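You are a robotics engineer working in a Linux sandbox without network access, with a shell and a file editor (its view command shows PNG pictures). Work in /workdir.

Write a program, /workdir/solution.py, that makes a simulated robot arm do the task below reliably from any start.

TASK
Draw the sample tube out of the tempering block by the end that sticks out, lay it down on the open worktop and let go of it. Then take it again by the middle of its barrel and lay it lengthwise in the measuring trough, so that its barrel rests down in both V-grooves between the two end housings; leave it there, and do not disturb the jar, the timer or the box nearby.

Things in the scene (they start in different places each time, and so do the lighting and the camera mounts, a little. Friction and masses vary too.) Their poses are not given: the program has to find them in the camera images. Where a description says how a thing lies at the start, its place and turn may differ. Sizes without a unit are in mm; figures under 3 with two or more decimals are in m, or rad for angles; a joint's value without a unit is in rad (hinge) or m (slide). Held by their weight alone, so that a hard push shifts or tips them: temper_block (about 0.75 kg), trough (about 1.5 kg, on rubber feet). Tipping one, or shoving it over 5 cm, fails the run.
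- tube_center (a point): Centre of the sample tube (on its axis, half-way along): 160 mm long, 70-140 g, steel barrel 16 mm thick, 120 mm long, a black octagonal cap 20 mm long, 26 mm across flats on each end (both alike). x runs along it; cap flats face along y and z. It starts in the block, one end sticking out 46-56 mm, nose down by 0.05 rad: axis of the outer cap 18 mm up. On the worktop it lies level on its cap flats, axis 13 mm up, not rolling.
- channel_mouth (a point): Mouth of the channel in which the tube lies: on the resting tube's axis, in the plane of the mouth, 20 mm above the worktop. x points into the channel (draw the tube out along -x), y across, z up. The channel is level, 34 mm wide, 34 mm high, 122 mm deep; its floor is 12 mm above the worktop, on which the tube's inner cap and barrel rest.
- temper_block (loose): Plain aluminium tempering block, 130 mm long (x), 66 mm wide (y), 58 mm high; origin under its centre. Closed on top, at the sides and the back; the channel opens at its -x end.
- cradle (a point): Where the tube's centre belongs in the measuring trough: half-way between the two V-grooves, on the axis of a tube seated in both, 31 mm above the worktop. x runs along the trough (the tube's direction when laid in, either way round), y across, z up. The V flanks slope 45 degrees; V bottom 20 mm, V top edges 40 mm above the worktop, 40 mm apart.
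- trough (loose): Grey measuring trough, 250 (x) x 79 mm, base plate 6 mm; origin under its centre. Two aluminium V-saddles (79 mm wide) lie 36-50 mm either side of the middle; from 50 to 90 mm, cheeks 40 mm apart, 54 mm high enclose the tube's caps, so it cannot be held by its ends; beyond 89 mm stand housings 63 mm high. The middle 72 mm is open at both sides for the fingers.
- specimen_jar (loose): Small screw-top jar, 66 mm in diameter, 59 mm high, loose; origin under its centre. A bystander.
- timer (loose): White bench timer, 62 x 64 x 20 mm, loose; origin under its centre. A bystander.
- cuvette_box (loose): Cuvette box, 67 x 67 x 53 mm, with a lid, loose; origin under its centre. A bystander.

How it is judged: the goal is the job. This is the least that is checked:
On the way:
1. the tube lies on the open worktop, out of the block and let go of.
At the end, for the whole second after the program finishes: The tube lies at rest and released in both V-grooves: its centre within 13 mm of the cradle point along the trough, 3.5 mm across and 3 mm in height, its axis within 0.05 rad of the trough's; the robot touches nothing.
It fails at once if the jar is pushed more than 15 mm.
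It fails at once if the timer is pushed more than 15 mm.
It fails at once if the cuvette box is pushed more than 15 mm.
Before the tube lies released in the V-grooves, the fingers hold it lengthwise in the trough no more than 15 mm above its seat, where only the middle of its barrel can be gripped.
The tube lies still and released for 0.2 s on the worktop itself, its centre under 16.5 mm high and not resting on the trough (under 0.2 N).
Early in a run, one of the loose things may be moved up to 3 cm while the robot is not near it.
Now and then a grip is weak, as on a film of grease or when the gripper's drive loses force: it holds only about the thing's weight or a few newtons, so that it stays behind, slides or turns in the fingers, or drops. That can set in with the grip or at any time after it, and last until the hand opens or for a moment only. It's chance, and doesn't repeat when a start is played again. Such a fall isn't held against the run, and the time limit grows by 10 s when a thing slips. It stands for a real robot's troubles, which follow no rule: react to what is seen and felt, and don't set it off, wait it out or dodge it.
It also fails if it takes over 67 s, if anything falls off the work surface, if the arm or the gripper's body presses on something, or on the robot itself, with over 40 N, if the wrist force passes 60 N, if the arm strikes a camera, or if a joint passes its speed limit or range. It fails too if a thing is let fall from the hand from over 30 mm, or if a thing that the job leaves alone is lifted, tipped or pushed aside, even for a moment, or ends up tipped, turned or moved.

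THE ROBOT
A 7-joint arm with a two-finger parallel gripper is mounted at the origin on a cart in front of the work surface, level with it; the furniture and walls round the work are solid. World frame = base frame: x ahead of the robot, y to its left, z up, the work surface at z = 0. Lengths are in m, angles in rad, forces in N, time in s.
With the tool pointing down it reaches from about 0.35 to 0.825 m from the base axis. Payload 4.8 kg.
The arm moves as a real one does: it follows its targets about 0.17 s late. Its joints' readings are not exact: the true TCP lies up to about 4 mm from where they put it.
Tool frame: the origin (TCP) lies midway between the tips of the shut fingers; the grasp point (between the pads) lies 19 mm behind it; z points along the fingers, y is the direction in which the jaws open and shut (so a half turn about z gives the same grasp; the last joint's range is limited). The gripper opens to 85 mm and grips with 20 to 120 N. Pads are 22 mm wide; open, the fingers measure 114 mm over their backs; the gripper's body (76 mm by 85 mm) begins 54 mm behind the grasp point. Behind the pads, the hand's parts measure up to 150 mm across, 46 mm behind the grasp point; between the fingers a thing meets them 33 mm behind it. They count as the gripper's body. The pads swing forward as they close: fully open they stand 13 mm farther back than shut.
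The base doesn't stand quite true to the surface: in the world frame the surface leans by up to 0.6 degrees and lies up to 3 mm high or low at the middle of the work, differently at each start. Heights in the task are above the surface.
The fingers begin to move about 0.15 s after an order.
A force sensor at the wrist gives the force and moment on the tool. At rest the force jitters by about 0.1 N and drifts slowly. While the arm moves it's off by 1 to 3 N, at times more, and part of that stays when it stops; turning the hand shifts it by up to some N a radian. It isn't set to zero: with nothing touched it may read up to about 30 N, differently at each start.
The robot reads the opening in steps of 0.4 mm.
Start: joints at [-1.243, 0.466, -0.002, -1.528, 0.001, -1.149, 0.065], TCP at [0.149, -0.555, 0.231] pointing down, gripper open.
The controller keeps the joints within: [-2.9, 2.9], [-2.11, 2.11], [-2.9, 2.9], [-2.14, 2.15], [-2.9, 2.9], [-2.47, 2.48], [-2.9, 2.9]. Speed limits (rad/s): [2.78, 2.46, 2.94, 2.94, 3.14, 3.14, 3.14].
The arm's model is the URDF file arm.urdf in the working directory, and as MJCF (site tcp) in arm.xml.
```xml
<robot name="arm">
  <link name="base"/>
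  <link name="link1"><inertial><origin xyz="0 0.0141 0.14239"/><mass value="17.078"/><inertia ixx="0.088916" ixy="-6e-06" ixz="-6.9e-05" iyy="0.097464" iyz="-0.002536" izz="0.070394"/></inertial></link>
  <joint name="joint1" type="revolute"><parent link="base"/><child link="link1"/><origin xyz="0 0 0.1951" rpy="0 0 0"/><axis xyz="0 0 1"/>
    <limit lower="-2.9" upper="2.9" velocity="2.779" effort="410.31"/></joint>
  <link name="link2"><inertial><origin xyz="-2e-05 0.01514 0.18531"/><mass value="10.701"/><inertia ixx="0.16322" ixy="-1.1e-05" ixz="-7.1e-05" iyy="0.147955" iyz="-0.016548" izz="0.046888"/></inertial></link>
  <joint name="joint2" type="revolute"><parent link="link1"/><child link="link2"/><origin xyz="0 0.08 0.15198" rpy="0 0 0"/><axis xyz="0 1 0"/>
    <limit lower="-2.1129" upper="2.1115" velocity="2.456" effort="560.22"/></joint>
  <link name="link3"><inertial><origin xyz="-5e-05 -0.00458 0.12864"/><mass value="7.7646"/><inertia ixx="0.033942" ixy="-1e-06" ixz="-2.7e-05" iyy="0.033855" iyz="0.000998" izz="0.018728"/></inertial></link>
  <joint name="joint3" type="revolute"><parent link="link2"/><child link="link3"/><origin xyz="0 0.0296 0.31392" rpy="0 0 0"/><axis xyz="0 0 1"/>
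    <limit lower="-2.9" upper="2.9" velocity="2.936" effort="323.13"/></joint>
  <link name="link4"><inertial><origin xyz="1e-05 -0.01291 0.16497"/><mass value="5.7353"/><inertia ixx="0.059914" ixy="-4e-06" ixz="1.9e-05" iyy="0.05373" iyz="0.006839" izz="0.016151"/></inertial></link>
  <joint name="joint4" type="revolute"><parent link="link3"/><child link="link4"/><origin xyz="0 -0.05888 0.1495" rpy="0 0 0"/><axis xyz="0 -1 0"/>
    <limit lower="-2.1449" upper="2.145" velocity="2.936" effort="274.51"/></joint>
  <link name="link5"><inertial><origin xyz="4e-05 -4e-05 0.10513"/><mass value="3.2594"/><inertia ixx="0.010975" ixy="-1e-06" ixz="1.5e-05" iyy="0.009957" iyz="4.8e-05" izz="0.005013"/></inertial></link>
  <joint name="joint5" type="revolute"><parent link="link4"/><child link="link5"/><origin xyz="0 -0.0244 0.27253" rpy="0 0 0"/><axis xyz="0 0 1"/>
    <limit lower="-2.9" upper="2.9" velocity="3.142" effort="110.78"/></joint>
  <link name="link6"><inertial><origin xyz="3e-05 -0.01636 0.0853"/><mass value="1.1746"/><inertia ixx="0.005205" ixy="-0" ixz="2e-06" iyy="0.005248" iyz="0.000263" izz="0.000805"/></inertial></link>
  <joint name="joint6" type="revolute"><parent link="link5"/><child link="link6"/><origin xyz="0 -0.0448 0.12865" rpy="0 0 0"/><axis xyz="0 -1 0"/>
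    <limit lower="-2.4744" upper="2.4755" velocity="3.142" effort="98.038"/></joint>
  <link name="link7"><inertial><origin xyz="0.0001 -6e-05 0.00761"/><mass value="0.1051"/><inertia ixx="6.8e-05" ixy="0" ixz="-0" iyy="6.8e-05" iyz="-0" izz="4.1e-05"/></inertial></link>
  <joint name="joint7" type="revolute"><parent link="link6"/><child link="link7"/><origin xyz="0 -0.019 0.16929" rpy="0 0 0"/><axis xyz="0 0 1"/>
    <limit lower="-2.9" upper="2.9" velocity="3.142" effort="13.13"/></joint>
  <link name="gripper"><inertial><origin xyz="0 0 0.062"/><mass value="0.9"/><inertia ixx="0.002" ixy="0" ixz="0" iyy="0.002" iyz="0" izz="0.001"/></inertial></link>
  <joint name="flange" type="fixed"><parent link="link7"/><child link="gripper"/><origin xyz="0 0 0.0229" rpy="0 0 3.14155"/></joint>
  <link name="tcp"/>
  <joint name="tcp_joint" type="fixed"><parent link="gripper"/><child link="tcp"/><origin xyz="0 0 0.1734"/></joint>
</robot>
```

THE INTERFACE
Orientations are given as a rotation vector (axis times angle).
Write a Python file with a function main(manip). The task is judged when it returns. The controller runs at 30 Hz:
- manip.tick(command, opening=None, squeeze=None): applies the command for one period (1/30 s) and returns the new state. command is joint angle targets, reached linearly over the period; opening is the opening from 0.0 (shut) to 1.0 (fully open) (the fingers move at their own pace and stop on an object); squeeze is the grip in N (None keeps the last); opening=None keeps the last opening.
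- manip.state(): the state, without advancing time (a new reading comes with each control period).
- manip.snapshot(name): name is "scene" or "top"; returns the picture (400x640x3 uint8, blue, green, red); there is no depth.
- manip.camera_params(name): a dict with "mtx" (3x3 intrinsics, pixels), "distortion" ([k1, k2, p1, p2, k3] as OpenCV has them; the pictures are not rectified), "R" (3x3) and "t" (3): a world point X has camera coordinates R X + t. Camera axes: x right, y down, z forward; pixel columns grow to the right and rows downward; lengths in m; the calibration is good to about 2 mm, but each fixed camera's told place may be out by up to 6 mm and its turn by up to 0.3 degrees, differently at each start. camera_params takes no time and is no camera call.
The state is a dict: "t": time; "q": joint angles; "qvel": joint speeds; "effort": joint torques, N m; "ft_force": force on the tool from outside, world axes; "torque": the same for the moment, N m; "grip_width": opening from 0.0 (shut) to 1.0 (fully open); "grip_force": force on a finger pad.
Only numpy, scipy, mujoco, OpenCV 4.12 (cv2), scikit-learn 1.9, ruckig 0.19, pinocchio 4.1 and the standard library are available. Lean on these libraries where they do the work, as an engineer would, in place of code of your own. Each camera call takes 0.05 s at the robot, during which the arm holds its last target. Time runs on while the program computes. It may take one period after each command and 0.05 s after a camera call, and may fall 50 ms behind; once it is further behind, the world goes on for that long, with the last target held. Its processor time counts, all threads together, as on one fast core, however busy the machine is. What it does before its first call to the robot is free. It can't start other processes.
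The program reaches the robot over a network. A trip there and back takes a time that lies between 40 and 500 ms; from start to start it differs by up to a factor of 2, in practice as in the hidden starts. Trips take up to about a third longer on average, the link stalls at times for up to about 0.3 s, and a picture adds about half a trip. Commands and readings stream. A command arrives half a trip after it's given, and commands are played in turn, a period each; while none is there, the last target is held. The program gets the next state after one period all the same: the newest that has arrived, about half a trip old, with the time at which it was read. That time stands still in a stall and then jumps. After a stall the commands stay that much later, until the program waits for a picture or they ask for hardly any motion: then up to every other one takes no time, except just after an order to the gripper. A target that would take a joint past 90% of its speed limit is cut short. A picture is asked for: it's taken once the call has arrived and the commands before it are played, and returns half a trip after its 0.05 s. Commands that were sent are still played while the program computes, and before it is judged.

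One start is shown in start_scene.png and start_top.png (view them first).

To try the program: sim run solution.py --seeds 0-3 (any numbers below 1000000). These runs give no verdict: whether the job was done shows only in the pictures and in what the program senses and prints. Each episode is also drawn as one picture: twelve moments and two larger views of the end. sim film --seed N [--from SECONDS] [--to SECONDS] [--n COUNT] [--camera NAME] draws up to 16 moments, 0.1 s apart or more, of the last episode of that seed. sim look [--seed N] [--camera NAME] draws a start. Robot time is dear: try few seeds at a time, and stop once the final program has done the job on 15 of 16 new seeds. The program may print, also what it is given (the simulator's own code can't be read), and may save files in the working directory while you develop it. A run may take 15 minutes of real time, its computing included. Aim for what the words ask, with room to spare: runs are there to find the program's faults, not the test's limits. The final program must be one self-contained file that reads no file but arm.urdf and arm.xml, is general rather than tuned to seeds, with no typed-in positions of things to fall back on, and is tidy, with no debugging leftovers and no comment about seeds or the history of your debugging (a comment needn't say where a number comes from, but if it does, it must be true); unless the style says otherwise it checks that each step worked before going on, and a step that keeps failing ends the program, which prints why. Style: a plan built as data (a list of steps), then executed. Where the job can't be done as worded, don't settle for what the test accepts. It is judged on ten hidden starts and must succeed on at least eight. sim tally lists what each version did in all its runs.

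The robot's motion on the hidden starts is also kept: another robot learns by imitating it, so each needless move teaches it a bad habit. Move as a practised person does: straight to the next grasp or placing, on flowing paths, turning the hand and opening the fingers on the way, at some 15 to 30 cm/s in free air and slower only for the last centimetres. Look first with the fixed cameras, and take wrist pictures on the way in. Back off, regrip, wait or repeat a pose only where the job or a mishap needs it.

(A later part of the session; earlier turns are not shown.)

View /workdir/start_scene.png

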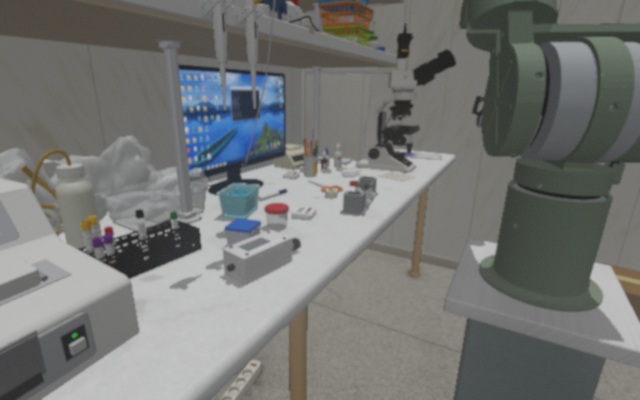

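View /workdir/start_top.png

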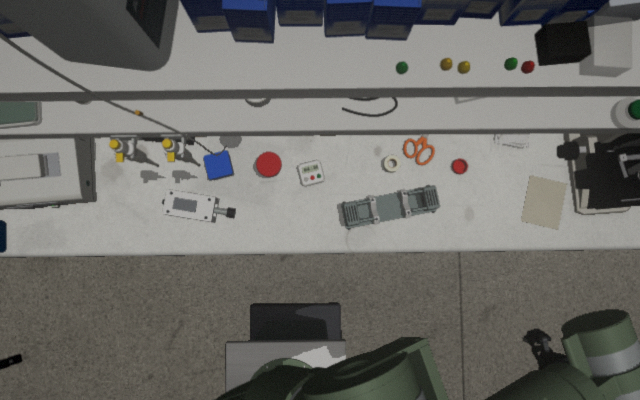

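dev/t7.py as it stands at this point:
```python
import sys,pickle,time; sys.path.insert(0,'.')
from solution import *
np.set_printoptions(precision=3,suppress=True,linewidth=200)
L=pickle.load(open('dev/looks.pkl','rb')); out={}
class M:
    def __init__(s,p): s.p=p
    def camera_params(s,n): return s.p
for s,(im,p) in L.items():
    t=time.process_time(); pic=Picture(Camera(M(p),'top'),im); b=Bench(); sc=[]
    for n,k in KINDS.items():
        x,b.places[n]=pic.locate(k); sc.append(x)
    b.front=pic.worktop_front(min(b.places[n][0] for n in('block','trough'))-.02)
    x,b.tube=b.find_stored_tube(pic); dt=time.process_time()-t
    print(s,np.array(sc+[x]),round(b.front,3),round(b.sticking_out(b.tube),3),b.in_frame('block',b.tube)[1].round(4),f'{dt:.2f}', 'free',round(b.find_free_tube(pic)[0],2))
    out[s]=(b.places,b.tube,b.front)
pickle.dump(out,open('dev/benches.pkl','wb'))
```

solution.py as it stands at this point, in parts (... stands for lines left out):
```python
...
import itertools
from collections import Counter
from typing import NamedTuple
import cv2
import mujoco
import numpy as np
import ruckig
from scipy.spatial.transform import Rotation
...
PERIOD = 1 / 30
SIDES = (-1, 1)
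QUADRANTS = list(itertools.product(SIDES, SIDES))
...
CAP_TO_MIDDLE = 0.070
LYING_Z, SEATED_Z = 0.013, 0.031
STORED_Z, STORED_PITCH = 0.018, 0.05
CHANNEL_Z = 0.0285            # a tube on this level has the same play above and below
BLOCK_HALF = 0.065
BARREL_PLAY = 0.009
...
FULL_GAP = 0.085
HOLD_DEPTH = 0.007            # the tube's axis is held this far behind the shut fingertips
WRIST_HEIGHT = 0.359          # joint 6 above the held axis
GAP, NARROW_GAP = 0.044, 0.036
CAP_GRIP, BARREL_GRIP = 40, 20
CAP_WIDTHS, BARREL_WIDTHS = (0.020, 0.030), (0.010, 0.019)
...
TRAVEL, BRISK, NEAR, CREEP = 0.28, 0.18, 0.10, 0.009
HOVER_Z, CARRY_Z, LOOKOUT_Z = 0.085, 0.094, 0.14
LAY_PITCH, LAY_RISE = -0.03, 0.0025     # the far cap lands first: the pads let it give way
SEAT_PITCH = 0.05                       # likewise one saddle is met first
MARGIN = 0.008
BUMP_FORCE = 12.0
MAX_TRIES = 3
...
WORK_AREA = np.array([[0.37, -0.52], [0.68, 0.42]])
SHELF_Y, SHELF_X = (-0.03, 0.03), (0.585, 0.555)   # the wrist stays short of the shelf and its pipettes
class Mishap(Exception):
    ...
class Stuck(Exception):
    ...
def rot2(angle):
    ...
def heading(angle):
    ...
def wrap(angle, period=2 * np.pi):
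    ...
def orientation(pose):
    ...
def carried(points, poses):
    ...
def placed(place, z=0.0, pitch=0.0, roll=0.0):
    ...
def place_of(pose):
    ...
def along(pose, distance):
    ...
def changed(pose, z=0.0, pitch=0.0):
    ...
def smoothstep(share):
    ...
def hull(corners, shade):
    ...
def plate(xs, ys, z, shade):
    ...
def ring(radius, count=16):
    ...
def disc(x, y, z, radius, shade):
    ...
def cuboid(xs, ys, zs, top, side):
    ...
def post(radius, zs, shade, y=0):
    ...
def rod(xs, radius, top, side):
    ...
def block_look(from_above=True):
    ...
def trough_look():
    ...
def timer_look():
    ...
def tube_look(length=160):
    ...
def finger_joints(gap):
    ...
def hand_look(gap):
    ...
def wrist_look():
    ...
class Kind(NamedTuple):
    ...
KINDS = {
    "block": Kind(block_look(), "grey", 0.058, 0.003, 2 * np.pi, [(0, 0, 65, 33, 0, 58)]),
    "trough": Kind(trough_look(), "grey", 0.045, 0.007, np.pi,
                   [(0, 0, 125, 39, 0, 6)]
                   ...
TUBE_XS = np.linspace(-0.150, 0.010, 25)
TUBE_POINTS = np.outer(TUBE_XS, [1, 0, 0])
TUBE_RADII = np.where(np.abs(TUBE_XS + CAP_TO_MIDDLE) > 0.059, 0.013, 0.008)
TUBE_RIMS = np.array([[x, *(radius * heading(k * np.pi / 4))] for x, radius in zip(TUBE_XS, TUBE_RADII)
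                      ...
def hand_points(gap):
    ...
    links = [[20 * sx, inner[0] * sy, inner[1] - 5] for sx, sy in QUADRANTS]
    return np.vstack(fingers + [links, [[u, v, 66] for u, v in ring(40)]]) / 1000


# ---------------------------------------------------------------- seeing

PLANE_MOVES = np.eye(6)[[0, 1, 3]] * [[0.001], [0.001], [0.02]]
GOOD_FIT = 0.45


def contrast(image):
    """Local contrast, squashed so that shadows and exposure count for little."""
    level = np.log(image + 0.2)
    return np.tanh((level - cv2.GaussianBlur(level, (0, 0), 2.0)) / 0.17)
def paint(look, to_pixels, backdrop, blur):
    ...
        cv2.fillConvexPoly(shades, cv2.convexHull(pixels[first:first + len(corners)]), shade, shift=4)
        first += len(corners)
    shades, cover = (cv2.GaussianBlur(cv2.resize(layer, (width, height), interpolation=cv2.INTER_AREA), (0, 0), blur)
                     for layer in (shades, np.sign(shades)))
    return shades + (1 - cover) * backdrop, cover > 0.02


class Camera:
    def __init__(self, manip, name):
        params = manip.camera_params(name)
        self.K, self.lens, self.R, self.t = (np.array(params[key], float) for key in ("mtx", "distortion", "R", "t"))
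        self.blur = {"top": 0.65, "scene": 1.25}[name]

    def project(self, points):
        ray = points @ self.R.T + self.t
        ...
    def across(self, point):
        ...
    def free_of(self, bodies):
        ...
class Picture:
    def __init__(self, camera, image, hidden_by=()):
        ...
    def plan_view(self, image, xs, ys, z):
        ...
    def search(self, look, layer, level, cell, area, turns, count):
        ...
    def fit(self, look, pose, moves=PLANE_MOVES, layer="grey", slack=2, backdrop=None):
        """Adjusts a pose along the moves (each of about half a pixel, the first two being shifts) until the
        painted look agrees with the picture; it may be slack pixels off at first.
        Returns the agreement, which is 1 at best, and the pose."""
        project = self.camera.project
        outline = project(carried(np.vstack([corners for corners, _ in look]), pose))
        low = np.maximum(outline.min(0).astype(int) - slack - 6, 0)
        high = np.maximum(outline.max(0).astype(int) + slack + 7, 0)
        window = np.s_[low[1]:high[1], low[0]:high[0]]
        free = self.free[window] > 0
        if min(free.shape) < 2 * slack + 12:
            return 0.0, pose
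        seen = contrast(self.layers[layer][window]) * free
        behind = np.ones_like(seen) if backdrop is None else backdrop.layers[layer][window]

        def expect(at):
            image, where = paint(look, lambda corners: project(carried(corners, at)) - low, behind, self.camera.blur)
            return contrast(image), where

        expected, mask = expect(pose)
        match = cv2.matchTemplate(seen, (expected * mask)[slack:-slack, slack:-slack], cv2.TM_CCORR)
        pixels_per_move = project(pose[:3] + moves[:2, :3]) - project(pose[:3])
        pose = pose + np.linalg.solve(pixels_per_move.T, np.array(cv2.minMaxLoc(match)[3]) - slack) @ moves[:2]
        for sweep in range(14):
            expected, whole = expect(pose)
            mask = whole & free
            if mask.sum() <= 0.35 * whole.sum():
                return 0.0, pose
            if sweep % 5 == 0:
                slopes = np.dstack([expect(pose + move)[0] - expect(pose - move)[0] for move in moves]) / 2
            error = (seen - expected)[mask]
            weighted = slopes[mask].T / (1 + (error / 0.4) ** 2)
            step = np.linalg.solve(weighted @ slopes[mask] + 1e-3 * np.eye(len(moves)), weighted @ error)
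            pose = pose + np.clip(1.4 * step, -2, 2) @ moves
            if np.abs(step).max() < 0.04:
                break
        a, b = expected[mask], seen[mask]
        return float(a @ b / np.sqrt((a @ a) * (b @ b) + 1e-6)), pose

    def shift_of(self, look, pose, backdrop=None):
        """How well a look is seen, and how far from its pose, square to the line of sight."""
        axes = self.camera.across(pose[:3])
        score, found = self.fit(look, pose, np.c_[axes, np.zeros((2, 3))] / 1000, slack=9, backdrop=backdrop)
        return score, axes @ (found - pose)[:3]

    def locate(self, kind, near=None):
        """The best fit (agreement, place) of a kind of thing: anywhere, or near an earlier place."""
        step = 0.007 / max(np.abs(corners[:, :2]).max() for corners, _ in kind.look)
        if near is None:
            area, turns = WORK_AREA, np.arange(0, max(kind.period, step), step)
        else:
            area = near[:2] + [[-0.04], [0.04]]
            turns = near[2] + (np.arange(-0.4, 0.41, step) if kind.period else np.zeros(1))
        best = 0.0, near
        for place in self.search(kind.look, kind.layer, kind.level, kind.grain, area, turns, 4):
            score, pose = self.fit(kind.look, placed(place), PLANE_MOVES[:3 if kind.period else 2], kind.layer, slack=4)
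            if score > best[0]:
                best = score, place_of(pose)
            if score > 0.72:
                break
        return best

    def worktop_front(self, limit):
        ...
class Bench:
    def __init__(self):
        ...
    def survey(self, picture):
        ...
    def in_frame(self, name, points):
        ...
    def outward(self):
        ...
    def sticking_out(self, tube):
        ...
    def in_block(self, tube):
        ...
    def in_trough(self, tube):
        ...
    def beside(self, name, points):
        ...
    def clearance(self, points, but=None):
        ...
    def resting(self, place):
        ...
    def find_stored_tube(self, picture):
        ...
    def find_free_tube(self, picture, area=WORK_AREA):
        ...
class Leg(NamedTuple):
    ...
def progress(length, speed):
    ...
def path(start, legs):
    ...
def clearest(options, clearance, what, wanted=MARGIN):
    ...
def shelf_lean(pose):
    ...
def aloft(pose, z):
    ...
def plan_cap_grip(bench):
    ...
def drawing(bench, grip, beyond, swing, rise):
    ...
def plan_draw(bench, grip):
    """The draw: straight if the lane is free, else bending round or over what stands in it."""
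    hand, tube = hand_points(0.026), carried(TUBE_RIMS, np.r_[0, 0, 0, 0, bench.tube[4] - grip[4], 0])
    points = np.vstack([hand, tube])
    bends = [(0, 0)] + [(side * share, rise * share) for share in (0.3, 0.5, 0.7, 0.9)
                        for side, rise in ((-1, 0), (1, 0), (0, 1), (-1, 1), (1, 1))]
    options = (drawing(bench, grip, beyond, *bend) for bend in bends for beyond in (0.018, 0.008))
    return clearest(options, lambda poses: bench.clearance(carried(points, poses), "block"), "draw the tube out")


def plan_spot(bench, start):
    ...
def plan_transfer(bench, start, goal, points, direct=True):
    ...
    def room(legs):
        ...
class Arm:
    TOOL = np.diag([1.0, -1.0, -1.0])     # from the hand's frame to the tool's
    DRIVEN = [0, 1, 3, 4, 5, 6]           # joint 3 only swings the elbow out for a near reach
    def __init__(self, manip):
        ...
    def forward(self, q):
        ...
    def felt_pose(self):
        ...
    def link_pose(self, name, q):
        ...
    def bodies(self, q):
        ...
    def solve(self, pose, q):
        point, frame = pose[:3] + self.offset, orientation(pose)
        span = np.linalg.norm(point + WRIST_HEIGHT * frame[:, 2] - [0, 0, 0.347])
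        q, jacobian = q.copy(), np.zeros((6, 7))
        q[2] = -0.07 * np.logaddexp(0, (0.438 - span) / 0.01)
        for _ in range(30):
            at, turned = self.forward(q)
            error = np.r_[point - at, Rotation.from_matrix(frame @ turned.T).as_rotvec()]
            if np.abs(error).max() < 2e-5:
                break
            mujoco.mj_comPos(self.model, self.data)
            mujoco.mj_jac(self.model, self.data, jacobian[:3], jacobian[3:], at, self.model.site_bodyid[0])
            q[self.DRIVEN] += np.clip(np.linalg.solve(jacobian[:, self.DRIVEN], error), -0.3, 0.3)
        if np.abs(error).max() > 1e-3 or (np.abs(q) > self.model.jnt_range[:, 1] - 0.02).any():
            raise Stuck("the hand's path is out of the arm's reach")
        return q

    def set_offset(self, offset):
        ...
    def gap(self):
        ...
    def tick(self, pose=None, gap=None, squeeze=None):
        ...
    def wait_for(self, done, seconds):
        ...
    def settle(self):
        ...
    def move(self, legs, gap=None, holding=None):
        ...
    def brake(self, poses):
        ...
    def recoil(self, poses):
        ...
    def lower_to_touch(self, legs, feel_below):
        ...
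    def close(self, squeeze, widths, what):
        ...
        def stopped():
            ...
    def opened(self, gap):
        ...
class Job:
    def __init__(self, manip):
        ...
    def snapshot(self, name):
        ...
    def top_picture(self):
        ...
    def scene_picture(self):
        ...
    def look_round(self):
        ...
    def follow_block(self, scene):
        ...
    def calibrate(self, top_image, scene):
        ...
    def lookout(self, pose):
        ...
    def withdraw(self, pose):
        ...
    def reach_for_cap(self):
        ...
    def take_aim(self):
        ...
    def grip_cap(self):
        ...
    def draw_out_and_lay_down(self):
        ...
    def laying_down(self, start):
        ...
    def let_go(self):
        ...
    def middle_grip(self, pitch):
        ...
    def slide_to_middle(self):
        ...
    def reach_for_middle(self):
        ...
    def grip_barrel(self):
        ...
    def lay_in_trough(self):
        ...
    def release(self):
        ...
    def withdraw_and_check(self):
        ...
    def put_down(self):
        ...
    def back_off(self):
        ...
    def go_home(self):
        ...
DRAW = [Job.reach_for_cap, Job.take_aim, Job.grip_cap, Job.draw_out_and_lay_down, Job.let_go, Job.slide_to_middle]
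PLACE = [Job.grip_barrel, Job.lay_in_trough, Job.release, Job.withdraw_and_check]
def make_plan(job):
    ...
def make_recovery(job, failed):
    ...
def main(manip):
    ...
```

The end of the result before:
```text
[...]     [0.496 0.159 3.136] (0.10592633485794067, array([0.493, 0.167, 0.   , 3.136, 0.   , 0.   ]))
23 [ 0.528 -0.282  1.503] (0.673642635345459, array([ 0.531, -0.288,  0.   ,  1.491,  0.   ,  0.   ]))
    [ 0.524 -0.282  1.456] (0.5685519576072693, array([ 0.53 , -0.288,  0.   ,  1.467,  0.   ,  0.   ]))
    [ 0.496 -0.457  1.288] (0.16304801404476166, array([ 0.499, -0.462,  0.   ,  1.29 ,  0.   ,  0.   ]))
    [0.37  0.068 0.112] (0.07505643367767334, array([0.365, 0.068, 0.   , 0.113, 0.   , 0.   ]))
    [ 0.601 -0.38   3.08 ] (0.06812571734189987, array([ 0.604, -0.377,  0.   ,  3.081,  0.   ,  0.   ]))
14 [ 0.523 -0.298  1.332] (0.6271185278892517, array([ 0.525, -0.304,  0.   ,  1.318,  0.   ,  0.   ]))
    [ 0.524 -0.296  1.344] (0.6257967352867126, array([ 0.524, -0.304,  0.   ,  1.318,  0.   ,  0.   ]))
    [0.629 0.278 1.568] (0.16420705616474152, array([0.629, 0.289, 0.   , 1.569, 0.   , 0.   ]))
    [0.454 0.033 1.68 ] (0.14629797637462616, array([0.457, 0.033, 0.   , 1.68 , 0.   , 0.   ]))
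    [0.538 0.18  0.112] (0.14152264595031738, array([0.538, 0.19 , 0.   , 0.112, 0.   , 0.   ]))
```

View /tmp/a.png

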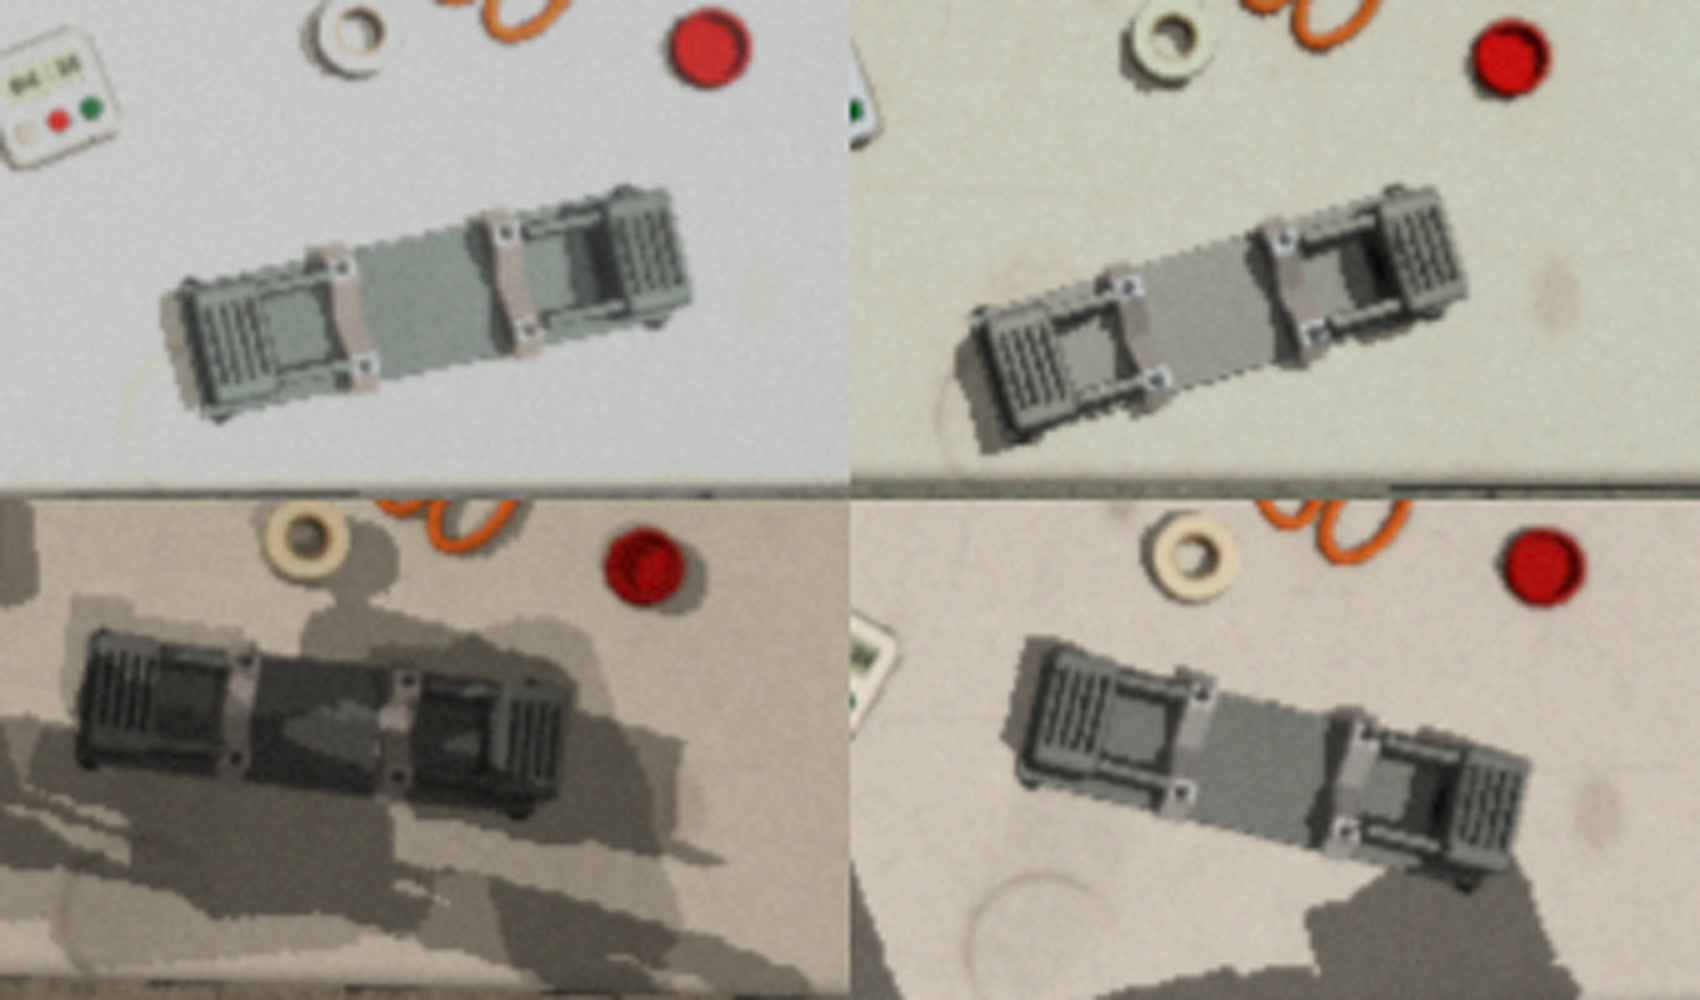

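```bash
cd /workdir; cat > dev/ed.py <<'E'
s=open('solution.py').read()
def R(a,b):
    global s
    assert s.count(a)>=1,a
    s=s.replace(a,b)
def W(): open('solution.py','w').write(s)
E
python - <<'E'
exec(open('dev/ed.py').read())
R("""            score, pose = self.fit(kind.look, placed(place), PLANE_MOVES[:3 if kind.period else 2], kind.layer, slack=4)
""","""            moves = PLANE_MOVES[:3 if kind.period else 2]
            score, pose = self.fit(kind.look, placed(place), moves, kind.layer, slack=round(kind.grain / 0.0006))
""")
R("""        for sweep in range(14):
""","""        gain, last = np.ones(len(moves)), 0.0
        for sweep in range(15):
""")
R("""            pose = pose + np.clip(1.4 * step, -2, 2) @ moves
            if np.abs(step).max() < 0.04:
                break
""","""            if np.abs(step).max() < 0.03:
                break
            gain, last = np.where(step * last > 0, np.minimum(1.6 * gain, 6), 1.2), step
            pose = pose + np.clip(gain * step, -1.5, 1.5) @ moves
""")
R("""            if score > 0.72:
""","""            if score > 0.68:
""")
R("GOOD_FIT = 0.45","GOOD_FIT = 0.4")
W()
E
OMP_NUM_THREADS=1 OPENBLAS_NUM_THREADS=1 python dev/t7.py | awk '{print $1,$2,$3,$(NF-2)}' | paste - - - -
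cat > dev/t10.py <<'E'
# planning and kinematics on every layout, without the simulator
import sys,pickle,time; sys.path.insert(0,'.')
import solution
from solution import *
np.set_printoptions(precision=3,suppress=True,linewidth=200)
B=pickle.load(open('dev/benches.pkl','rb')); L=pickle.load(open('dev/looks.pkl','rb'))
class M:
    def __init__(s,p): s.p=p; s.q=np.array([-1.243, 0.466, -0.002, -1.528, 0.001, -1.149, 0.065]); s.t=0; s.g=1; s.Q=[]; s.w=.024
    def camera_params(s,n): return s.p
    def state(s): return dict(t=s.t,q=s.q,qvel=np.zeros(7),ft_force=np.zeros(3),torque=np.zeros(3),grip_width=s.g,grip_force=0)
    def tick(s,q,opening=None,squeeze=None):
        s.q=q.copy(); s.t+=1/30; s.Q.append(s.q)
        if opening is not None: s.g=max(opening,s.w/.085)
        return s.state()
rooms=[]
_c=solution.clearest
def cl(options,clearance,what,**k):
    n=[0]
    def f(o): n[0]+=1; return clearance(o)
    o=_c(options,f,what,**k); rooms.append(f"{what.split()[0]}:{clearance(o)*1000:.0f}({n[0]})"); return o
solution.clearest=cl
rng=np.random.default_rng(0)
for s,(pl,tube,front) in B.items():
    if len(sys.argv)>1 and str(s) not in sys.argv[1:]: continue
    m=M(L[s][1]); j=Job(m); b=j.bench; b.places,b.tube,b.front=dict(pl),tube,front; rooms.clear(); t=time.process_time()
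    try:
        j.reach_for_cap(); j.grip_cap(); g=j.arm.pose; j.draw_out_and_lay_down(); spot=b.tube; j.arm.tick(gap=GAP); j.slide_to_middle(); m.w=.014; j.arm.close(20,BARREL_WIDTHS,'')
        j.in_hand=np.r_[.07,0,0,0,-j.arm.pose[4],0]
        try: j.lay_in_trough()
        except Mishap: pass
        roll=j.arm.pose[5]; j.release(); j.withdraw(placed(b.places['trough'],SEATED_Z))
    except Stuck as e: print(s,'STUCK',e,rooms); continue
    dt=time.process_time()-t; Q=np.array(m.Q); shelf=1;pip=1
    for q in Q[::3]:
        P=np.vstack([carried(hull([(u,y,v) for y in(-33,0,30,60,90,128) for u,v in ring(50)],1)[0][0],j.arm.link_pose('link6',q)),carried(post(58,(-150,-50,0,50,85),1)[0][0],j.arm.link_pose('link5',q))])
        shelf=min(shelf,np.maximum(.606-P[:,0],.468-P[:,2]).min()); pip=min(pip,np.maximum(.57-P[:,0],.14-P[:,1]).min())
    print(s,f"T={m.t:.1f} cpu={dt:.2f} q3={Q[:,2].min():.2f} q4={Q[:,3].min():.3f} v={np.abs(np.diff(Q,axis=0)).max()*30:.2f} shelf={shelf*1e3:.0f} pip={pip*1e3:.0f} roll={g[5]:.2f},{roll:.2f}",' '.join(rooms[1:]),spot[[0,1,3]],j.arm.pose[:2])
E
OMP_NUM_THREADS=1 OPENBLAS_NUM_THREADS=1 python dev/t10.py
```

```text
0 [0.808 0.732 0.50	1 [0.712 0.644 0.41	2 [0.769 0.706 0.35	3 [0.792 0.716 0.30
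4 [0.861 0.741 0.32	5 [0.688 0.4 0.38	6 [0.735 0.783 0.30	7 [0.79 0.371 0.41
8 [0.81 0.756 0.36	9 [0.66 0.716 0.43	10 [0.762 0.743 0.34	11 [0.82 0.702 0.37
12 [0.522 0.441 0.43	13 [0.705 0.737 0.34	14 [0.673 0.542 0.53	15 [0.734 0.578 0.35
16 [0.668 0.703 0.38	17 [0.654 0.775 0.32	18 [0.681 0.604 0.40	19 [0.698 0.687 0.33
20 [0.632 0.68 0.48	21 [0.663 0.74 0.34	22 [0.757 0.65 0.38	23 [0.782 0.577 0.36
24 [0.56 0.724 0.33	25 [0.813 0.7 0.31	26 [0.762 0.689 0.34	27 [0.65 0.547 0.47
28 [0.613 0.74 0.38	29 [0.722 0.456 0.39	30 [0.528 0.509 0.39	31 [0.765 0.594 0.39
32 [0.779 0.703 0.31	33 [0.828 0.436 0.45	34 [0.779 0.71 0.34	35 [0.792 0.75 0.31
36 [0.706 0.779 0.32	37 [0.805 0.738 0.38	38 [0.794 0.694 0.44	39 [0.77 0.708 0.42
40 [0.766 0.644 0.36	41 [0.826 0.786 0.35	42 [0.776 0.712 0.32	43 [0.751 0.709 0.41
44 [0.841 0.698 0.33	45 [0.819 0.749 0.37	46 [0.653 0.679 0.41	47 [0.463 0.461 0.36
48 [0.72 0.793 0.35	49 [0.72 0.607 0.42	50 [0.852 0.706 0.31	51 [0.78 0.797 0.34
52 [0.83 0.71 0.34	53 [0.453 0.526 0.46	54 [0.745 0.771 0.37	55 [0.593 0.59 0.43
56 [0.842 0.781 0.36	57 [0.713 0.32 0.43		
0 T=13.0 cpu=0.50 q3=-0.16 q4=-2.103 v=0.98 shelf=31 pip=58 roll=0.00,0.02 grip:44(1) draw:49(1) lay:18(1) carry:18(1) carry:18(1) [ 0.442 -0.069 -1.776] [ 0.322 -0.22 ]
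1 T=13.9 cpu=0.49 q3=-0.15 q4=-2.103 v=0.98 shelf=30 pip=19 roll=0.00,0.06 grip:42(1) draw:19(1) lay:16(5) carry:18(1) carry:18(1) [ 0.509  0.002 -1.408] [ 0.322 -0.22 ]
2 T=13.1 cpu=0.43 q3=-0.15 q4=-2.102 v=0.93 shelf=30 pip=46 roll=0.00,0.04 grip:45(1) draw:50(1) lay:18(1) carry:18(1) carry:18(1) [ 0.464 -0.06  -1.716] [ 0.342 -0.187]
3 T=13.0 cpu=0.43 q3=-0.15 q4=-2.102 v=0.97 shelf=20 pip=54 roll=0.00,0.14 grip:38(1) draw:43(1) lay:18(1) carry:18(1) carry:18(1) [ 0.476 -0.06  -1.53 ] [ 0.377 -0.206]
4 T=12.5 cpu=0.46 q3=-0.19 q4=-2.107 v=1.04 shelf=29 pip=70 roll=0.00,0.05 grip:50(1) draw:10(2) lay:8(1) carry:8(1) carry:8(1) [ 0.425 -0.09  -1.735] [ 0.342 -0.187]
5 T=13.0 cpu=0.42 q3=-0.27 q4=-2.114 v=1.16 shelf=24 pip=68 roll=0.00,0.11 grip:50(1) draw:50(1) lay:18(1) carry:18(1) carry:18(1) [ 0.437 -0.069 -1.658] [ 0.377 -0.206]
6 T=13.0 cpu=0.44 q3=-0.26 q4=-2.113 v=1.14 shelf=32 pip=79 roll=0.00,0.03 grip:38(1) draw:44(1) lay:18(1) carry:18(1) carry:18(1) [ 0.433 -0.086 -1.612] [ 0.322 -0.22 ]
7 T=15.5 cpu=0.79 q3=-0.19 q4=-2.108 v=1.44 shelf=23 pip=53 roll=0.00,0.13 grip:50(1) draw:0(42) lay:12(136) carry:0(2) carry:17(1) [ 0.431 -0.181 -2.195] [ 0.355 -0.243]
8 T=13.1 cpu=0.56 q3=-0.15 q4=-2.102 v=0.95 shelf=30 pip=38 roll=0.00,0.04 grip:38(1) draw:22(1) lay:10(1) carry:18(1) carry:18(1) [ 0.501 -0.045 -1.453] [ 0.342 -0.187]
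9 T=14.8 cpu=0.80 q3=-0.15 q4=-2.102 v=0.92 shelf=37 pip=21 roll=0.00,0.00 grip:8(2) draw:7(42) lay:11(6) carry:13(1) carry:15(1) [ 0.468 -0.029 -1.753] [ 0.322 -0.22 ]
10 T=12.7 cpu=0.42 q3=-0.21 q4=-2.109 v=1.07 shelf=28 pip=65 roll=0.00,0.07 grip:50(1) draw:18(1) lay:12(1) carry:17(1) carry:18(1) [ 0.434 -0.073 -1.702] [ 0.359 -0.152]
11 T=12.9 cpu=0.44 q3=-0.15 q4=-2.102 v=0.89 shelf=33 pip=61 roll=0.00,0.02 grip:25(1) draw:33(1) lay:18(1) carry:18(1) carry:18(1) [ 0.449 -0.109 -1.753] [ 0.322 -0.22 ]
12 T=12.8 cpu=0.48 q3=-0.26 q4=-2.113 v=1.15 shelf=27 pip=67 roll=0.00,0.07 grip:45(1) draw:20(1) lay:8(3) carry:8(1) carry:8(1) [ 0.434 -0.087 -1.704] [ 0.359 -0.152]
13 T=13.4 cpu=0.50 q3=-0.22 q4=-2.111 v=1.10 shelf=27 pip=48 roll=0.00,0.07 grip:50(1) draw:49(1) lay:18(1) carry:18(1) carry:18(1) [ 0.461 -0.012 -1.663] [ 0.322 -0.22 ]
14 T=14.6 cpu=0.57 q3=-0.11 q4=-2.091 v=0.89 shelf=22 pip=25 roll=0.07,0.15 grip:28(1) draw:10(3) lay:15(25) carry:14(1) carry:15(1) [ 0.493 -0.016 -1.569] [ 0.377 -0.206]
15 STUCK the hand's path is out of the arm's reach ['grip:50(1)']
16 T=12.9 cpu=0.44 q3=-0.15 q4=-2.102 v=0.90 shelf=32 pip=43 roll=0.00,0.02 grip:25(1) draw:31(1) lay:18(1) carry:18(1) carry:18(1) [ 0.477 -0.061 -1.626] [ 0.342 -0.187]
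17 T=13.2 cpu=0.52 q3=-0.20 q4=-2.108 v=1.05 shelf=25 pip=69 roll=0.00,0.09 grip:28(1) draw:35(1) lay:18(1) carry:18(1) carry:18(1) [ 0.45  -0.068 -1.624] [ 0.3   -0.308]
18 T=13.5 cpu=0.49 q3=-0.23 q4=-2.112 v=1.11 shelf=15 pip=57 roll=0.00,0.16 grip:50(1) draw:50(1) lay:18(1) carry:18(1) carry:18(1) [ 0.444 -0.038 -1.715] [ 0.355 -0.243]
19 STUCK the hand's path is out of the arm's reach ['grip:50(1)']
20 T=12.8 cpu=0.47 q3=-0.15 q4=-2.102 v=0.73 shelf=34 pip=31 roll=0.00,0.01 grip:17(1) draw:27(1) lay:18(1) carry:18(1) carry:18(1) [ 0.499 -0.131 -1.558] [ 0.322 -0.22 ]
21 T=12.8 cpu=0.43 q3=-0.20 q4=-2.108 v=1.06 shelf=27 pip=74 roll=0.00,0.07 grip:50(1) draw:50(1) lay:18(1) carry:18(1) carry:18(1) [ 0.427 -0.093 -1.732] [ 0.342 -0.187]
22 T=13.0 cpu=0.55 q3=-0.21 q4=-2.110 v=1.08 shelf=50 pip=62 roll=0.00,0.00 grip:50(1) draw:50(1) lay:18(1) carry:18(1) carry:18(1) [ 0.47  -0.055 -1.492] [ 0.322 -0.22 ]
23 T=13.3 cpu=0.48 q3=-0.20 q4=-2.109 v=1.06 shelf=20 pip=48 roll=0.00,0.16 grip:44(1) draw:50(1) lay:18(1) carry:18(1) carry:18(1) [ 0.451 -0.032 -1.727] [ 0.377 -0.206]
24 T=12.9 cpu=0.45 q3=-0.15 q4=-2.102 v=0.96 shelf=27 pip=62 roll=-0.00,0.08 grip:50(1) draw:50(1) lay:18(1) carry:18(1) carry:18(1) [ 0.461 -0.096 -1.57 ] [ 0.322 -0.22 ]
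25 T=12.3 cpu=0.42 q3=-0.15 q4=-2.102 v=1.09 shelf=37 pip=47 roll=0.00,0.00 grip:50(1) draw:17(2) lay:8(1) carry:8(1) carry:8(1) [ 0.469 -0.165 -1.616] [ 0.322 -0.22 ]
26 T=13.1 cpu=0.45 q3=-0.05 q4=-2.080 v=0.77 shelf=32 pip=37 roll=0.00,0.03 grip:42(1) draw:49(1) lay:18(1) carry:18(1) carry:18(1) [ 0.499 -0.106 -1.479] [ 0.267 -0.337]
27 T=13.2 cpu=0.43 q3=-0.30 q4=-2.119 v=1.21 shelf=26 pip=70 roll=0.00,0.09 grip:50(1) draw:50(1) lay:18(1) carry:18(1) carry:18(1) [ 0.438 -0.036 -1.639] [ 0.377 -0.206]
28 T=13.6 cpu=0.54 q3=-0.27 q4=-2.117 v=1.18 shelf=28 pip=51 roll=0.00,0.06 grip:50(1) draw:50(1) lay:18(1) carry:18(1) carry:18(1) [ 0.443  0.02  -1.77 ] [ 0.322 -0.22 ]
29 T=13.0 cpu=0.44 q3=-0.32 q4=-2.120 v=1.23 shelf=47 pip=80 roll=0.00,0.00 grip:50(1) draw:50(1) lay:18(1) carry:18(1) carry:18(1) [ 0.425 -0.038 -1.658] [ 0.421 -0.085]
30 T=12.8 cpu=0.49 q3=-0.23 q4=-2.110 v=1.09 shelf=25 pip=74 roll=0.00,0.08 grip:50(1) draw:12(1) lay:13(1) carry:12(1) carry:18(2) [ 0.448 -0.095 -1.534] [ 0.342 -0.187]
31 T=13.0 cpu=0.41 q3=-0.15 q4=-2.102 v=1.06 shelf=25 pip=29 roll=0.03,0.07 grip:17(1) draw:24(1) lay:14(1) carry:18(1) carry:18(1) [ 0.512 -0.088 -1.572] [ 0.322 -0.22 ]
32 T=12.7 cpu=0.41 q3=-0.15 q4=-2.102 v=0.97 shelf=25 pip=77 roll=0.00,0.09 grip:50(1) draw:50(1) lay:18(1) carry:18(1) carry:18(1) [ 0.438 -0.122 -1.641] [ 0.342 -0.187]
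33 T=12.9 cpu=0.44 q3=-0.23 q4=-2.103 v=1.11 shelf=30 pip=51 roll=0.10,0.04 grip:9(4) draw:13(1) lay:18(1) carry:18(1) carry:18(1) [ 0.467 -0.084 -1.67 ] [ 0.342 -0.187]
34 T=12.5 cpu=0.43 q3=-0.19 q4=-2.106 v=1.03 shelf=56 pip=69 roll=0.00,0.00 grip:50(1) draw:16(2) lay:8(1) carry:8(1) carry:7(1) [ 0.456 -0.086 -1.504] [ 0.421 -0.085]
35 T=14.7 cpu=0.54 q3=-0.15 q4=-2.102 v=0.67 shelf=31 pip=16 roll=0.00,0.03 grip:21(1) draw:11(7) lay:12(18) carry:11(2) carry:17(1) [ 0.503 -0.132 -1.411] [ 0.322 -0.22 ]
36 T=13.1 cpu=0.50 q3=-0.07 q4=-2.087 v=0.81 shelf=19 pip=46 roll=0.00,0.16 grip:31(1) draw:39(1) lay:18(1) carry:18(1) carry:18(1) [ 0.482 -0.097 -1.596] [ 0.355 -0.243]
37 T=14.3 cpu=0.46 q3=-0.18 q4=-2.099 v=1.08 shelf=25 pip=25 roll=0.25,0.10 grip:10(7) draw:14(3) lay:15(5) carry:15(1) carry:16(1) [ 0.514 -0.121 -1.584] [ 0.298 -0.376]
38 T=12.7 cpu=0.38 q3=-0.17 q4=-2.104 v=1.00 shelf=25 pip=64 roll=0.00,0.10 grip:50(1) draw:50(1) lay:18(1) carry:18(1) carry:18(1) [ 0.459 -0.103 -1.51 ] [ 0.377 -0.206]
39 T=12.7 cpu=0.44 q3=-0.24 q4=-2.112 v=1.12 shelf=33 pip=80 roll=0.00,0.02 grip:50(1) draw:13(1) lay:12(1) carry:13(1) carry:18(2) [ 0.429 -0.089 -1.643] [ 0.342 -0.187]
40 T=13.0 cpu=0.47 q3=-0.15 q4=-2.102 v=0.95 shelf=30 pip=52 roll=0.00,0.04 grip:41(1) draw:47(1) lay:18(1) carry:18(1) carry:18(1) [ 0.454 -0.066 -1.74 ] [ 0.342 -0.187]
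41 T=12.6 cpu=0.49 q3=-0.15 q4=-2.102 v=0.93 shelf=30 pip=38 roll=0.00,0.04 grip:41(1) draw:16(2) lay:8(1) carry:8(1) carry:8(1) [ 0.496 -0.075 -1.393] [ 0.359 -0.152]
42 T=12.8 cpu=0.46 q3=-0.05 q4=-2.081 v=0.88 shelf=39 pip=36 roll=0.00,0.00 grip:43(1) draw:49(1) lay:18(1) carry:18(1) carry:18(1) [ 0.5   -0.099 -1.479] [ 0.298 -0.376]
43 T=12.7 cpu=0.38 q3=-0.15 q4=-2.102 v=0.86 shelf=32 pip=34 roll=0.00,0.04 grip:38(1) draw:45(1) lay:18(1) carry:18(1) carry:18(1) [ 0.504 -0.163 -1.43 ] [ 0.298 -0.251]
44 T=12.8 cpu=0.44 q3=-0.15 q4=-2.102 v=0.74 shelf=24 pip=28 roll=0.00,0.10 grip:50(1) draw:50(1) lay:18(1) carry:18(1) carry:18(1) [ 0.517 -0.105 -1.373] [ 0.342 -0.187]
45 T=14.7 cpu=0.53 q3=-0.19 q4=-2.109 v=1.06 shelf=25 pip=35 roll=0.00,0.08 grip:29(1) draw:10(7) lay:8(24) carry:16(1) carry:17(1) [ 0.47  -0.013 -1.434] [ 0.3   -0.308]
46 T=13.1 cpu=0.52 q3=-0.15 q4=-2.102 v=0.81 shelf=43 pip=26 roll=0.00,0.00 grip:18(1) draw:21(1) lay:8(1) carry:18(1) carry:18(1) [ 0.513 -0.076 -1.47 ] [ 0.322 -0.22 ]
47 T=13.3 cpu=0.46 q3=-0.13 q4=-2.099 v=1.14 shelf=15 pip=41 roll=0.00,0.15 grip:38(1) draw:43(1) lay:18(1) carry:18(1) carry:18(1) [ 0.466 -0.051 -1.726] [ 0.396 -0.167]
48 T=14.9 cpu=0.52 q3=-0.11 q4=-2.097 v=0.91 shelf=29 pip=25 roll=0.01,0.05 grip:22(1) draw:12(9) lay:10(23) carry:14(1) carry:14(1) [ 0.474 -0.018 -1.584] [ 0.355 -0.243]
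49 T=13.6 cpu=0.46 q3=-0.23 q4=-2.112 v=1.11 shelf=26 pip=47 roll=0.00,0.08 grip:42(1) draw:39(1) lay:18(1) carry:18(1) carry:18(1) [ 0.482 -0.018 -1.484] [ 0.298 -0.376]
50 T=13.4 cpu=0.50 q3=-0.15 q4=-2.102 v=0.90 shelf=29 pip=18 roll=0.18,0.05 grip:9(5) draw:14(1) lay:9(3) carry:18(1) carry:16(1) [ 0.539 -0.109 -1.384] [ 0.322 -0.22 ]
51 T=13.1 cpu=0.40 q3=-0.09 q4=-2.090 v=1.05 shelf=18 pip=57 roll=0.00,0.15 grip:50(1) draw:50(1) lay:18(1) carry:18(1) carry:18(1) [ 0.459 -0.105 -1.68 ] [ 0.355 -0.243]
52 T=12.6 cpu=0.43 q3=-0.15 q4=-2.102 v=0.97 shelf=62 pip=70 roll=0.00,0.00 grip:39(1) draw:16(2) lay:8(1) carry:8(1) carry:8(1) [ 0.437 -0.08  -1.769] [ 0.382 -0.077]
53 T=12.9 cpu=0.39 q3=-0.03 q4=-2.069 v=0.73 shelf=20 pip=17 roll=0.02,0.16 grip:16(1) draw:24(1) lay:16(1) carry:18(1) carry:18(1) [ 0.536 -0.087 -1.385] [ 0.377 -0.206]
54 T=12.5 cpu=0.41 q3=-0.24 q4=-2.113 v=1.12 shelf=32 pip=61 roll=0.00,0.02 grip:50(1) draw:17(2) lay:8(1) carry:8(1) carry:8(1) [ 0.452 -0.049 -1.536] [ 0.359 -0.152]
55 T=13.6 cpu=0.43 q3=-0.29 q4=-2.119 v=1.21 shelf=39 pip=60 roll=0.00,0.00 grip:50(1) draw:50(1) lay:18(1) carry:18(1) carry:18(1) [ 0.441 -0.021 -1.751] [ 0.322 -0.22 ]
56 T=15.1 cpu=0.53 q3=-0.15 q4=-2.102 v=0.76 shelf=36 pip=28 roll=0.05,0.00 grip:10(2) draw:10(7) lay:8(16) carry:10(2) carry:17(1) [ 0.503 -0.073 -1.476] [ 0.322 -0.22 ]
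57 T=13.1 cpu=0.44 q3=-0.15 q4=-2.102 v=0.86 shelf=28 pip=24 roll=0.03,0.06 grip:10(2) draw:15(1) lay:18(1) carry:18(1) carry:18(1) [ 0.503 -0.033 -1.633] [ 0.342 -0.187]
```

```bash
cd /workdir; python - <<'E'
exec(open('dev/ed.py').read())
a=s.index("        project = self.camera.project\n"); b=s.index("    def shift_of(")
s=s[:a]+'''        corners = np.vstack([corners for corners, _ in look])
        outline = self.camera.project(carried(corners, pose))
        low = np.maximum(outline.min(0).astype(int) - slack - 6, 0)
        high = np.maximum(outline.max(0).astype(int) + slack + 7, 0)
        window = np.s_[low[1]:high[1], low[0]:high[0]]
        free = self.free[window] > 0
        if min(free.shape) < 2 * slack + 12:
            return 0.0, pose
        seen = contrast(self.layers[layer][window]) * free
        behind = np.ones_like(seen) if backdrop is None else backdrop.layers[layer][window]

        def pixels(points, at):
            return self.camera.project(carried(points, at)) - low

        for sweep in range(3):
            image, whole = paint(look, lambda points: pixels(points, pose), behind, self.camera.blur)
            expected, mask = contrast(image), whole & free
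            if mask.sum() <= 0.35 * whole.sum():
                return 0.0, pose
            at = pixels(corners, pose)
            flows = np.linalg.pinv(np.c_[at, np.ones(len(at))]) @ (pixels(corners, pose + moves) - at)
            amounts = np.zeros(len(moves))
            if sweep == 0:
                match = cv2.matchTemplate(seen, (expected * whole)[slack:-slack, slack:-slack], cv2.TM_CCORR)
                shift = np.array(cv2.minMaxLoc(match)[3]) - slack
                amounts[:2] = np.linalg.solve((np.r_[at.mean(0), 1] @ flows[:2]).T, shift)
            score, amounts = register(expected, mask, seen, flows, amounts)
            pose = pose + amounts @ moves
        return score, pose

'''+s[b:]
R('''class Camera:
''','''def register(expected, mask, seen, flows, amounts):
    """How much of each affine flow brings the masked pixels of one image onto another (robust
    Gauss-Newton). Returns their correlation and the amounts."""
    rows, columns = np.nonzero(mask)
    flows = np.c_[columns, rows, np.ones(len(rows))] @ flows
    layers = np.dstack([seen, *np.gradient(seen)[::-1]])
    wanted, wanted_slope = expected[mask], np.dstack(np.gradient(expected)[::-1])[mask]
    for _ in range(25):
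        at = (np.c_[columns, rows] + np.tensordot(amounts, flows, 1)).astype(np.float32)
        found = cv2.remap(layers, at[None], None, cv2.INTER_CUBIC)[0]
        error = wanted - found[:, 0]
        slopes = (flows * (wanted_slope + found[:, 1:])).sum(-1) / 2
        weighted = slopes / (1 + (error / 0.5) ** 2)
        step = np.linalg.solve(weighted @ slopes.T + 1e-3 * np.eye(len(flows)), weighted @ error)
        amounts = amounts + step
        if np.abs(step).max() < 0.01:
            break
    return float(wanted @ found[:, 0] / (np.linalg.norm(wanted) * np.linalg.norm(found[:, 0]) + 1e-6)), amounts


class Camera:
''')
R("q[2] = -0.07 * np.logaddexp(0, (0.438 - span) / 0.01)","q[2] = -0.085 * np.logaddexp(0, (0.435 - span) / 0.01)")
R("for beyond in (0.018, 0.008))","for beyond in (0.018, 0.013, 0.008))")
R("for share in (0.3, 0.5, 0.7, 0.9)","for share in (0.3, 0.5, 0.75, 1.0)")
W()
E
export OMP_NUM_THREADS=1 OPENBLAS_NUM_THREADS=1; python dev/t7.py | awk '{print $1,$2,$3,$4,$5,$6,$7,$(NF-2)}' | paste - - -;  python dev/t10.py 7 15 19 29 9 25
```

```text
0 [0.85 0.737 0.897 0.915 0.832 0.822] 0.44	1 [0.714 0.765 0.918 0.791 0.871 0.908] 0.35	2 [0.772 0.742 0.88 0.893 0.804 0.776] 0.31
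3 [0.792 0.734 0.918 0.902 0.876 0.887] 0.33	4 [0.864 0.736 0.906 0.825 0.801 0.934] 0.35	5 [0.694 0.766 0.946 0.893 0.812 0.897] 0.32
6 [0.733 0.786 0.93 0.88 0.817 0.93 0.36	7 [0.815 0.809 0.936 0.784 0.838 0.923] 0.35	8 [0.805 0.782 0.938 0.868 0.828 0.916] 0.34
9 [0.655 0.742 0.941 0.905 0.841 0.852] 0.42	10 [0.765 0.747 0.958 0.884 0.891 0.946] 0.35	11 [0.822 0.737 0.926 0.848 0.834 0.856] 0.39
12 [0.522 0.467 0.829 0.764 0.706 0.879] 0.54	13 [0.713 0.737 0.957 0.894 0.897 0.934] 0.32	14 [0.744 0.625 0.909 0.876 0.852 0.868] 0.52
15 [0.738 0.611 0.959 0.922 0.807 0.941] 0.51	16 [0.666 0.738 0.949 0.864 0.842 0.875] 0.42	17 [0.656 0.776 0.95 0.881 0.839 0.888] 0.44
18 [0.71 0.797 0.929 0.888 0.858 0.922] 0.32	19 [0.704 0.704 0.955 0.912 0.862 0.927] 0.31	20 [0.631 0.688 0.918 0.742 0.814 0.916] 0.41
21 [0.663 0.744 0.959 0.775 0.833 0.895] 0.41	22 [0.759 0.753 0.946 0.874 0.832 0.915] 0.33	23 [0.788 0.674 0.896 0.919 0.827 0.917] 0.62
24 [0.579 0.726 0.936 0.877 0.791 0.874] 0.62	25 [0.814 0.706 0.959 0.94 0.856 0.872] 0.35	26 [0.759 0.694 0.951 0.926 0.855 0.887] 0.33
27 [0.642 0.774 0.926 0.806 0.829 0.917] 0.44	28 [0.737 0.766 0.922 0.873 0.863 0.9 0.40	29 [0.723 0.785 0.944 0.831 0.886 0.921] 0.34
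30 [0.519 0.519 0.898 0.866 0.783 0.891] 0.59	31 [0.769 0.623 0.934 0.846 0.798 0.843] 0.48	32 [0.777 0.73 0.936 0.828 0.81 0.908] 0.37
33 [0.824 0.526 0.927 0.82 0.842 0.888] 0.53	34 [0.775 0.707 0.964 0.91 0.858 0.923] 0.44	35 [0.799 0.747 0.929 0.714 0.824 0.82 0.36
36 [0.713 0.781 0.939 0.811 0.851 0.91 0.36	37 [0.821 0.744 0.942 0.838 0.79 0.906] 0.34	38 [0.792 0.701 0.939 0.883 0.807 0.873] 0.34
39 [0.77 0.705 0.939 0.865 0.85 0.913] 0.35	40 [0.763 0.646 0.947 0.921 0.851 0.879] 0.49	41 [0.852 0.791 0.95 0.911 0.869 0.93 0.35
42 [0.778 0.707 0.961 0.918 0.846 0.857] 0.37	43 [0.748 0.755 0.92 0.822 0.844 0.907] 0.36	44 [0.837 0.717 0.916 0.922 0.88 0.906] 0.42
45 [0.826 0.755 0.949 0.908 0.851 0.849] 0.34	46 [0.732 0.684 0.92 0.882 0.839 0.949] 0.37	47 [0.463 0.463 0.854 0.729 0.732 0.867] 0.58
48 [0.723 0.83 0.946 0.934 0.866 0.829] 0.33	49 [0.749 0.749 0.944 0.834 0.85 0.863] 0.37	50 [0.86 0.71 0.923 0.803 0.751 0.77 0.34
51 [0.78 0.807 0.902 0.823 0.841 0.907] 0.34	52 [0.83 0.732 0.914 0.837 0.885 0.905] 0.38	53 [0.441 0.525 0.766 0.685 0.72 0.854] 0.67
54 [0.751 0.773 0.94 0.828 0.821 0.962] 0.46	55 [0.699 0.766 0.921 0.869 0.829 0.893] 0.34	56 [0.842 0.785 0.945 0.831 0.854 0.881] 0.34
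57 [0.723 0.777 0.946 0.908 0.824 0.868] 0.35		
7 T=15.4 cpu=0.92 q3=-0.21 q4=-2.103 v=1.31 shelf=25 pip=48 roll=0.00,0.11 grip:50(1) draw:5(63) lay:8(140) carry:3(2) carry:8(1) [ 0.449 -0.178 -2.008] [ 0.355 -0.243]
9 T=15.0 cpu=1.01 q3=-0.15 q4=-2.099 v=0.90 shelf=36 pip=19 roll=0.00,0.00 grip:9(2) draw:8(58) lay:13(6) carry:12(1) carry:13(1) [ 0.463 -0.026 -1.791] [ 0.322 -0.22 ]
15 T=13.8 cpu=0.47 q3=-0.47 q4=-2.115 v=1.48 shelf=24 pip=67 roll=0.00,0.08 grip:50(1) draw:50(1) lay:18(1) carry:18(1) carry:18(1) [ 0.435 -0.002 -1.745] [ 0.342 -0.187]
19 T=13.1 cpu=0.56 q3=-0.45 q4=-2.113 v=1.45 shelf=42 pip=70 roll=0.00,0.00 grip:50(1) draw:50(1) lay:8(1) carry:8(1) carry:8(1) [ 0.43  -0.006 -1.732] [ 0.359 -0.152]
25 T=12.5 cpu=0.68 q3=-0.15 q4=-2.099 v=1.08 shelf=37 pip=47 roll=0.00,0.00 grip:50(1) draw:13(2) lay:13(1) carry:12(1) carry:13(2) [ 0.469 -0.17  -1.616] [ 0.322 -0.22 ]
29 T=13.0 cpu=0.72 q3=-0.36 q4=-2.109 v=1.32 shelf=50 pip=80 roll=0.00,0.00 grip:50(1) draw:50(1) lay:18(1) carry:18(1) carry:18(1) [ 0.426 -0.038 -1.653] [ 0.421 -0.085]
```

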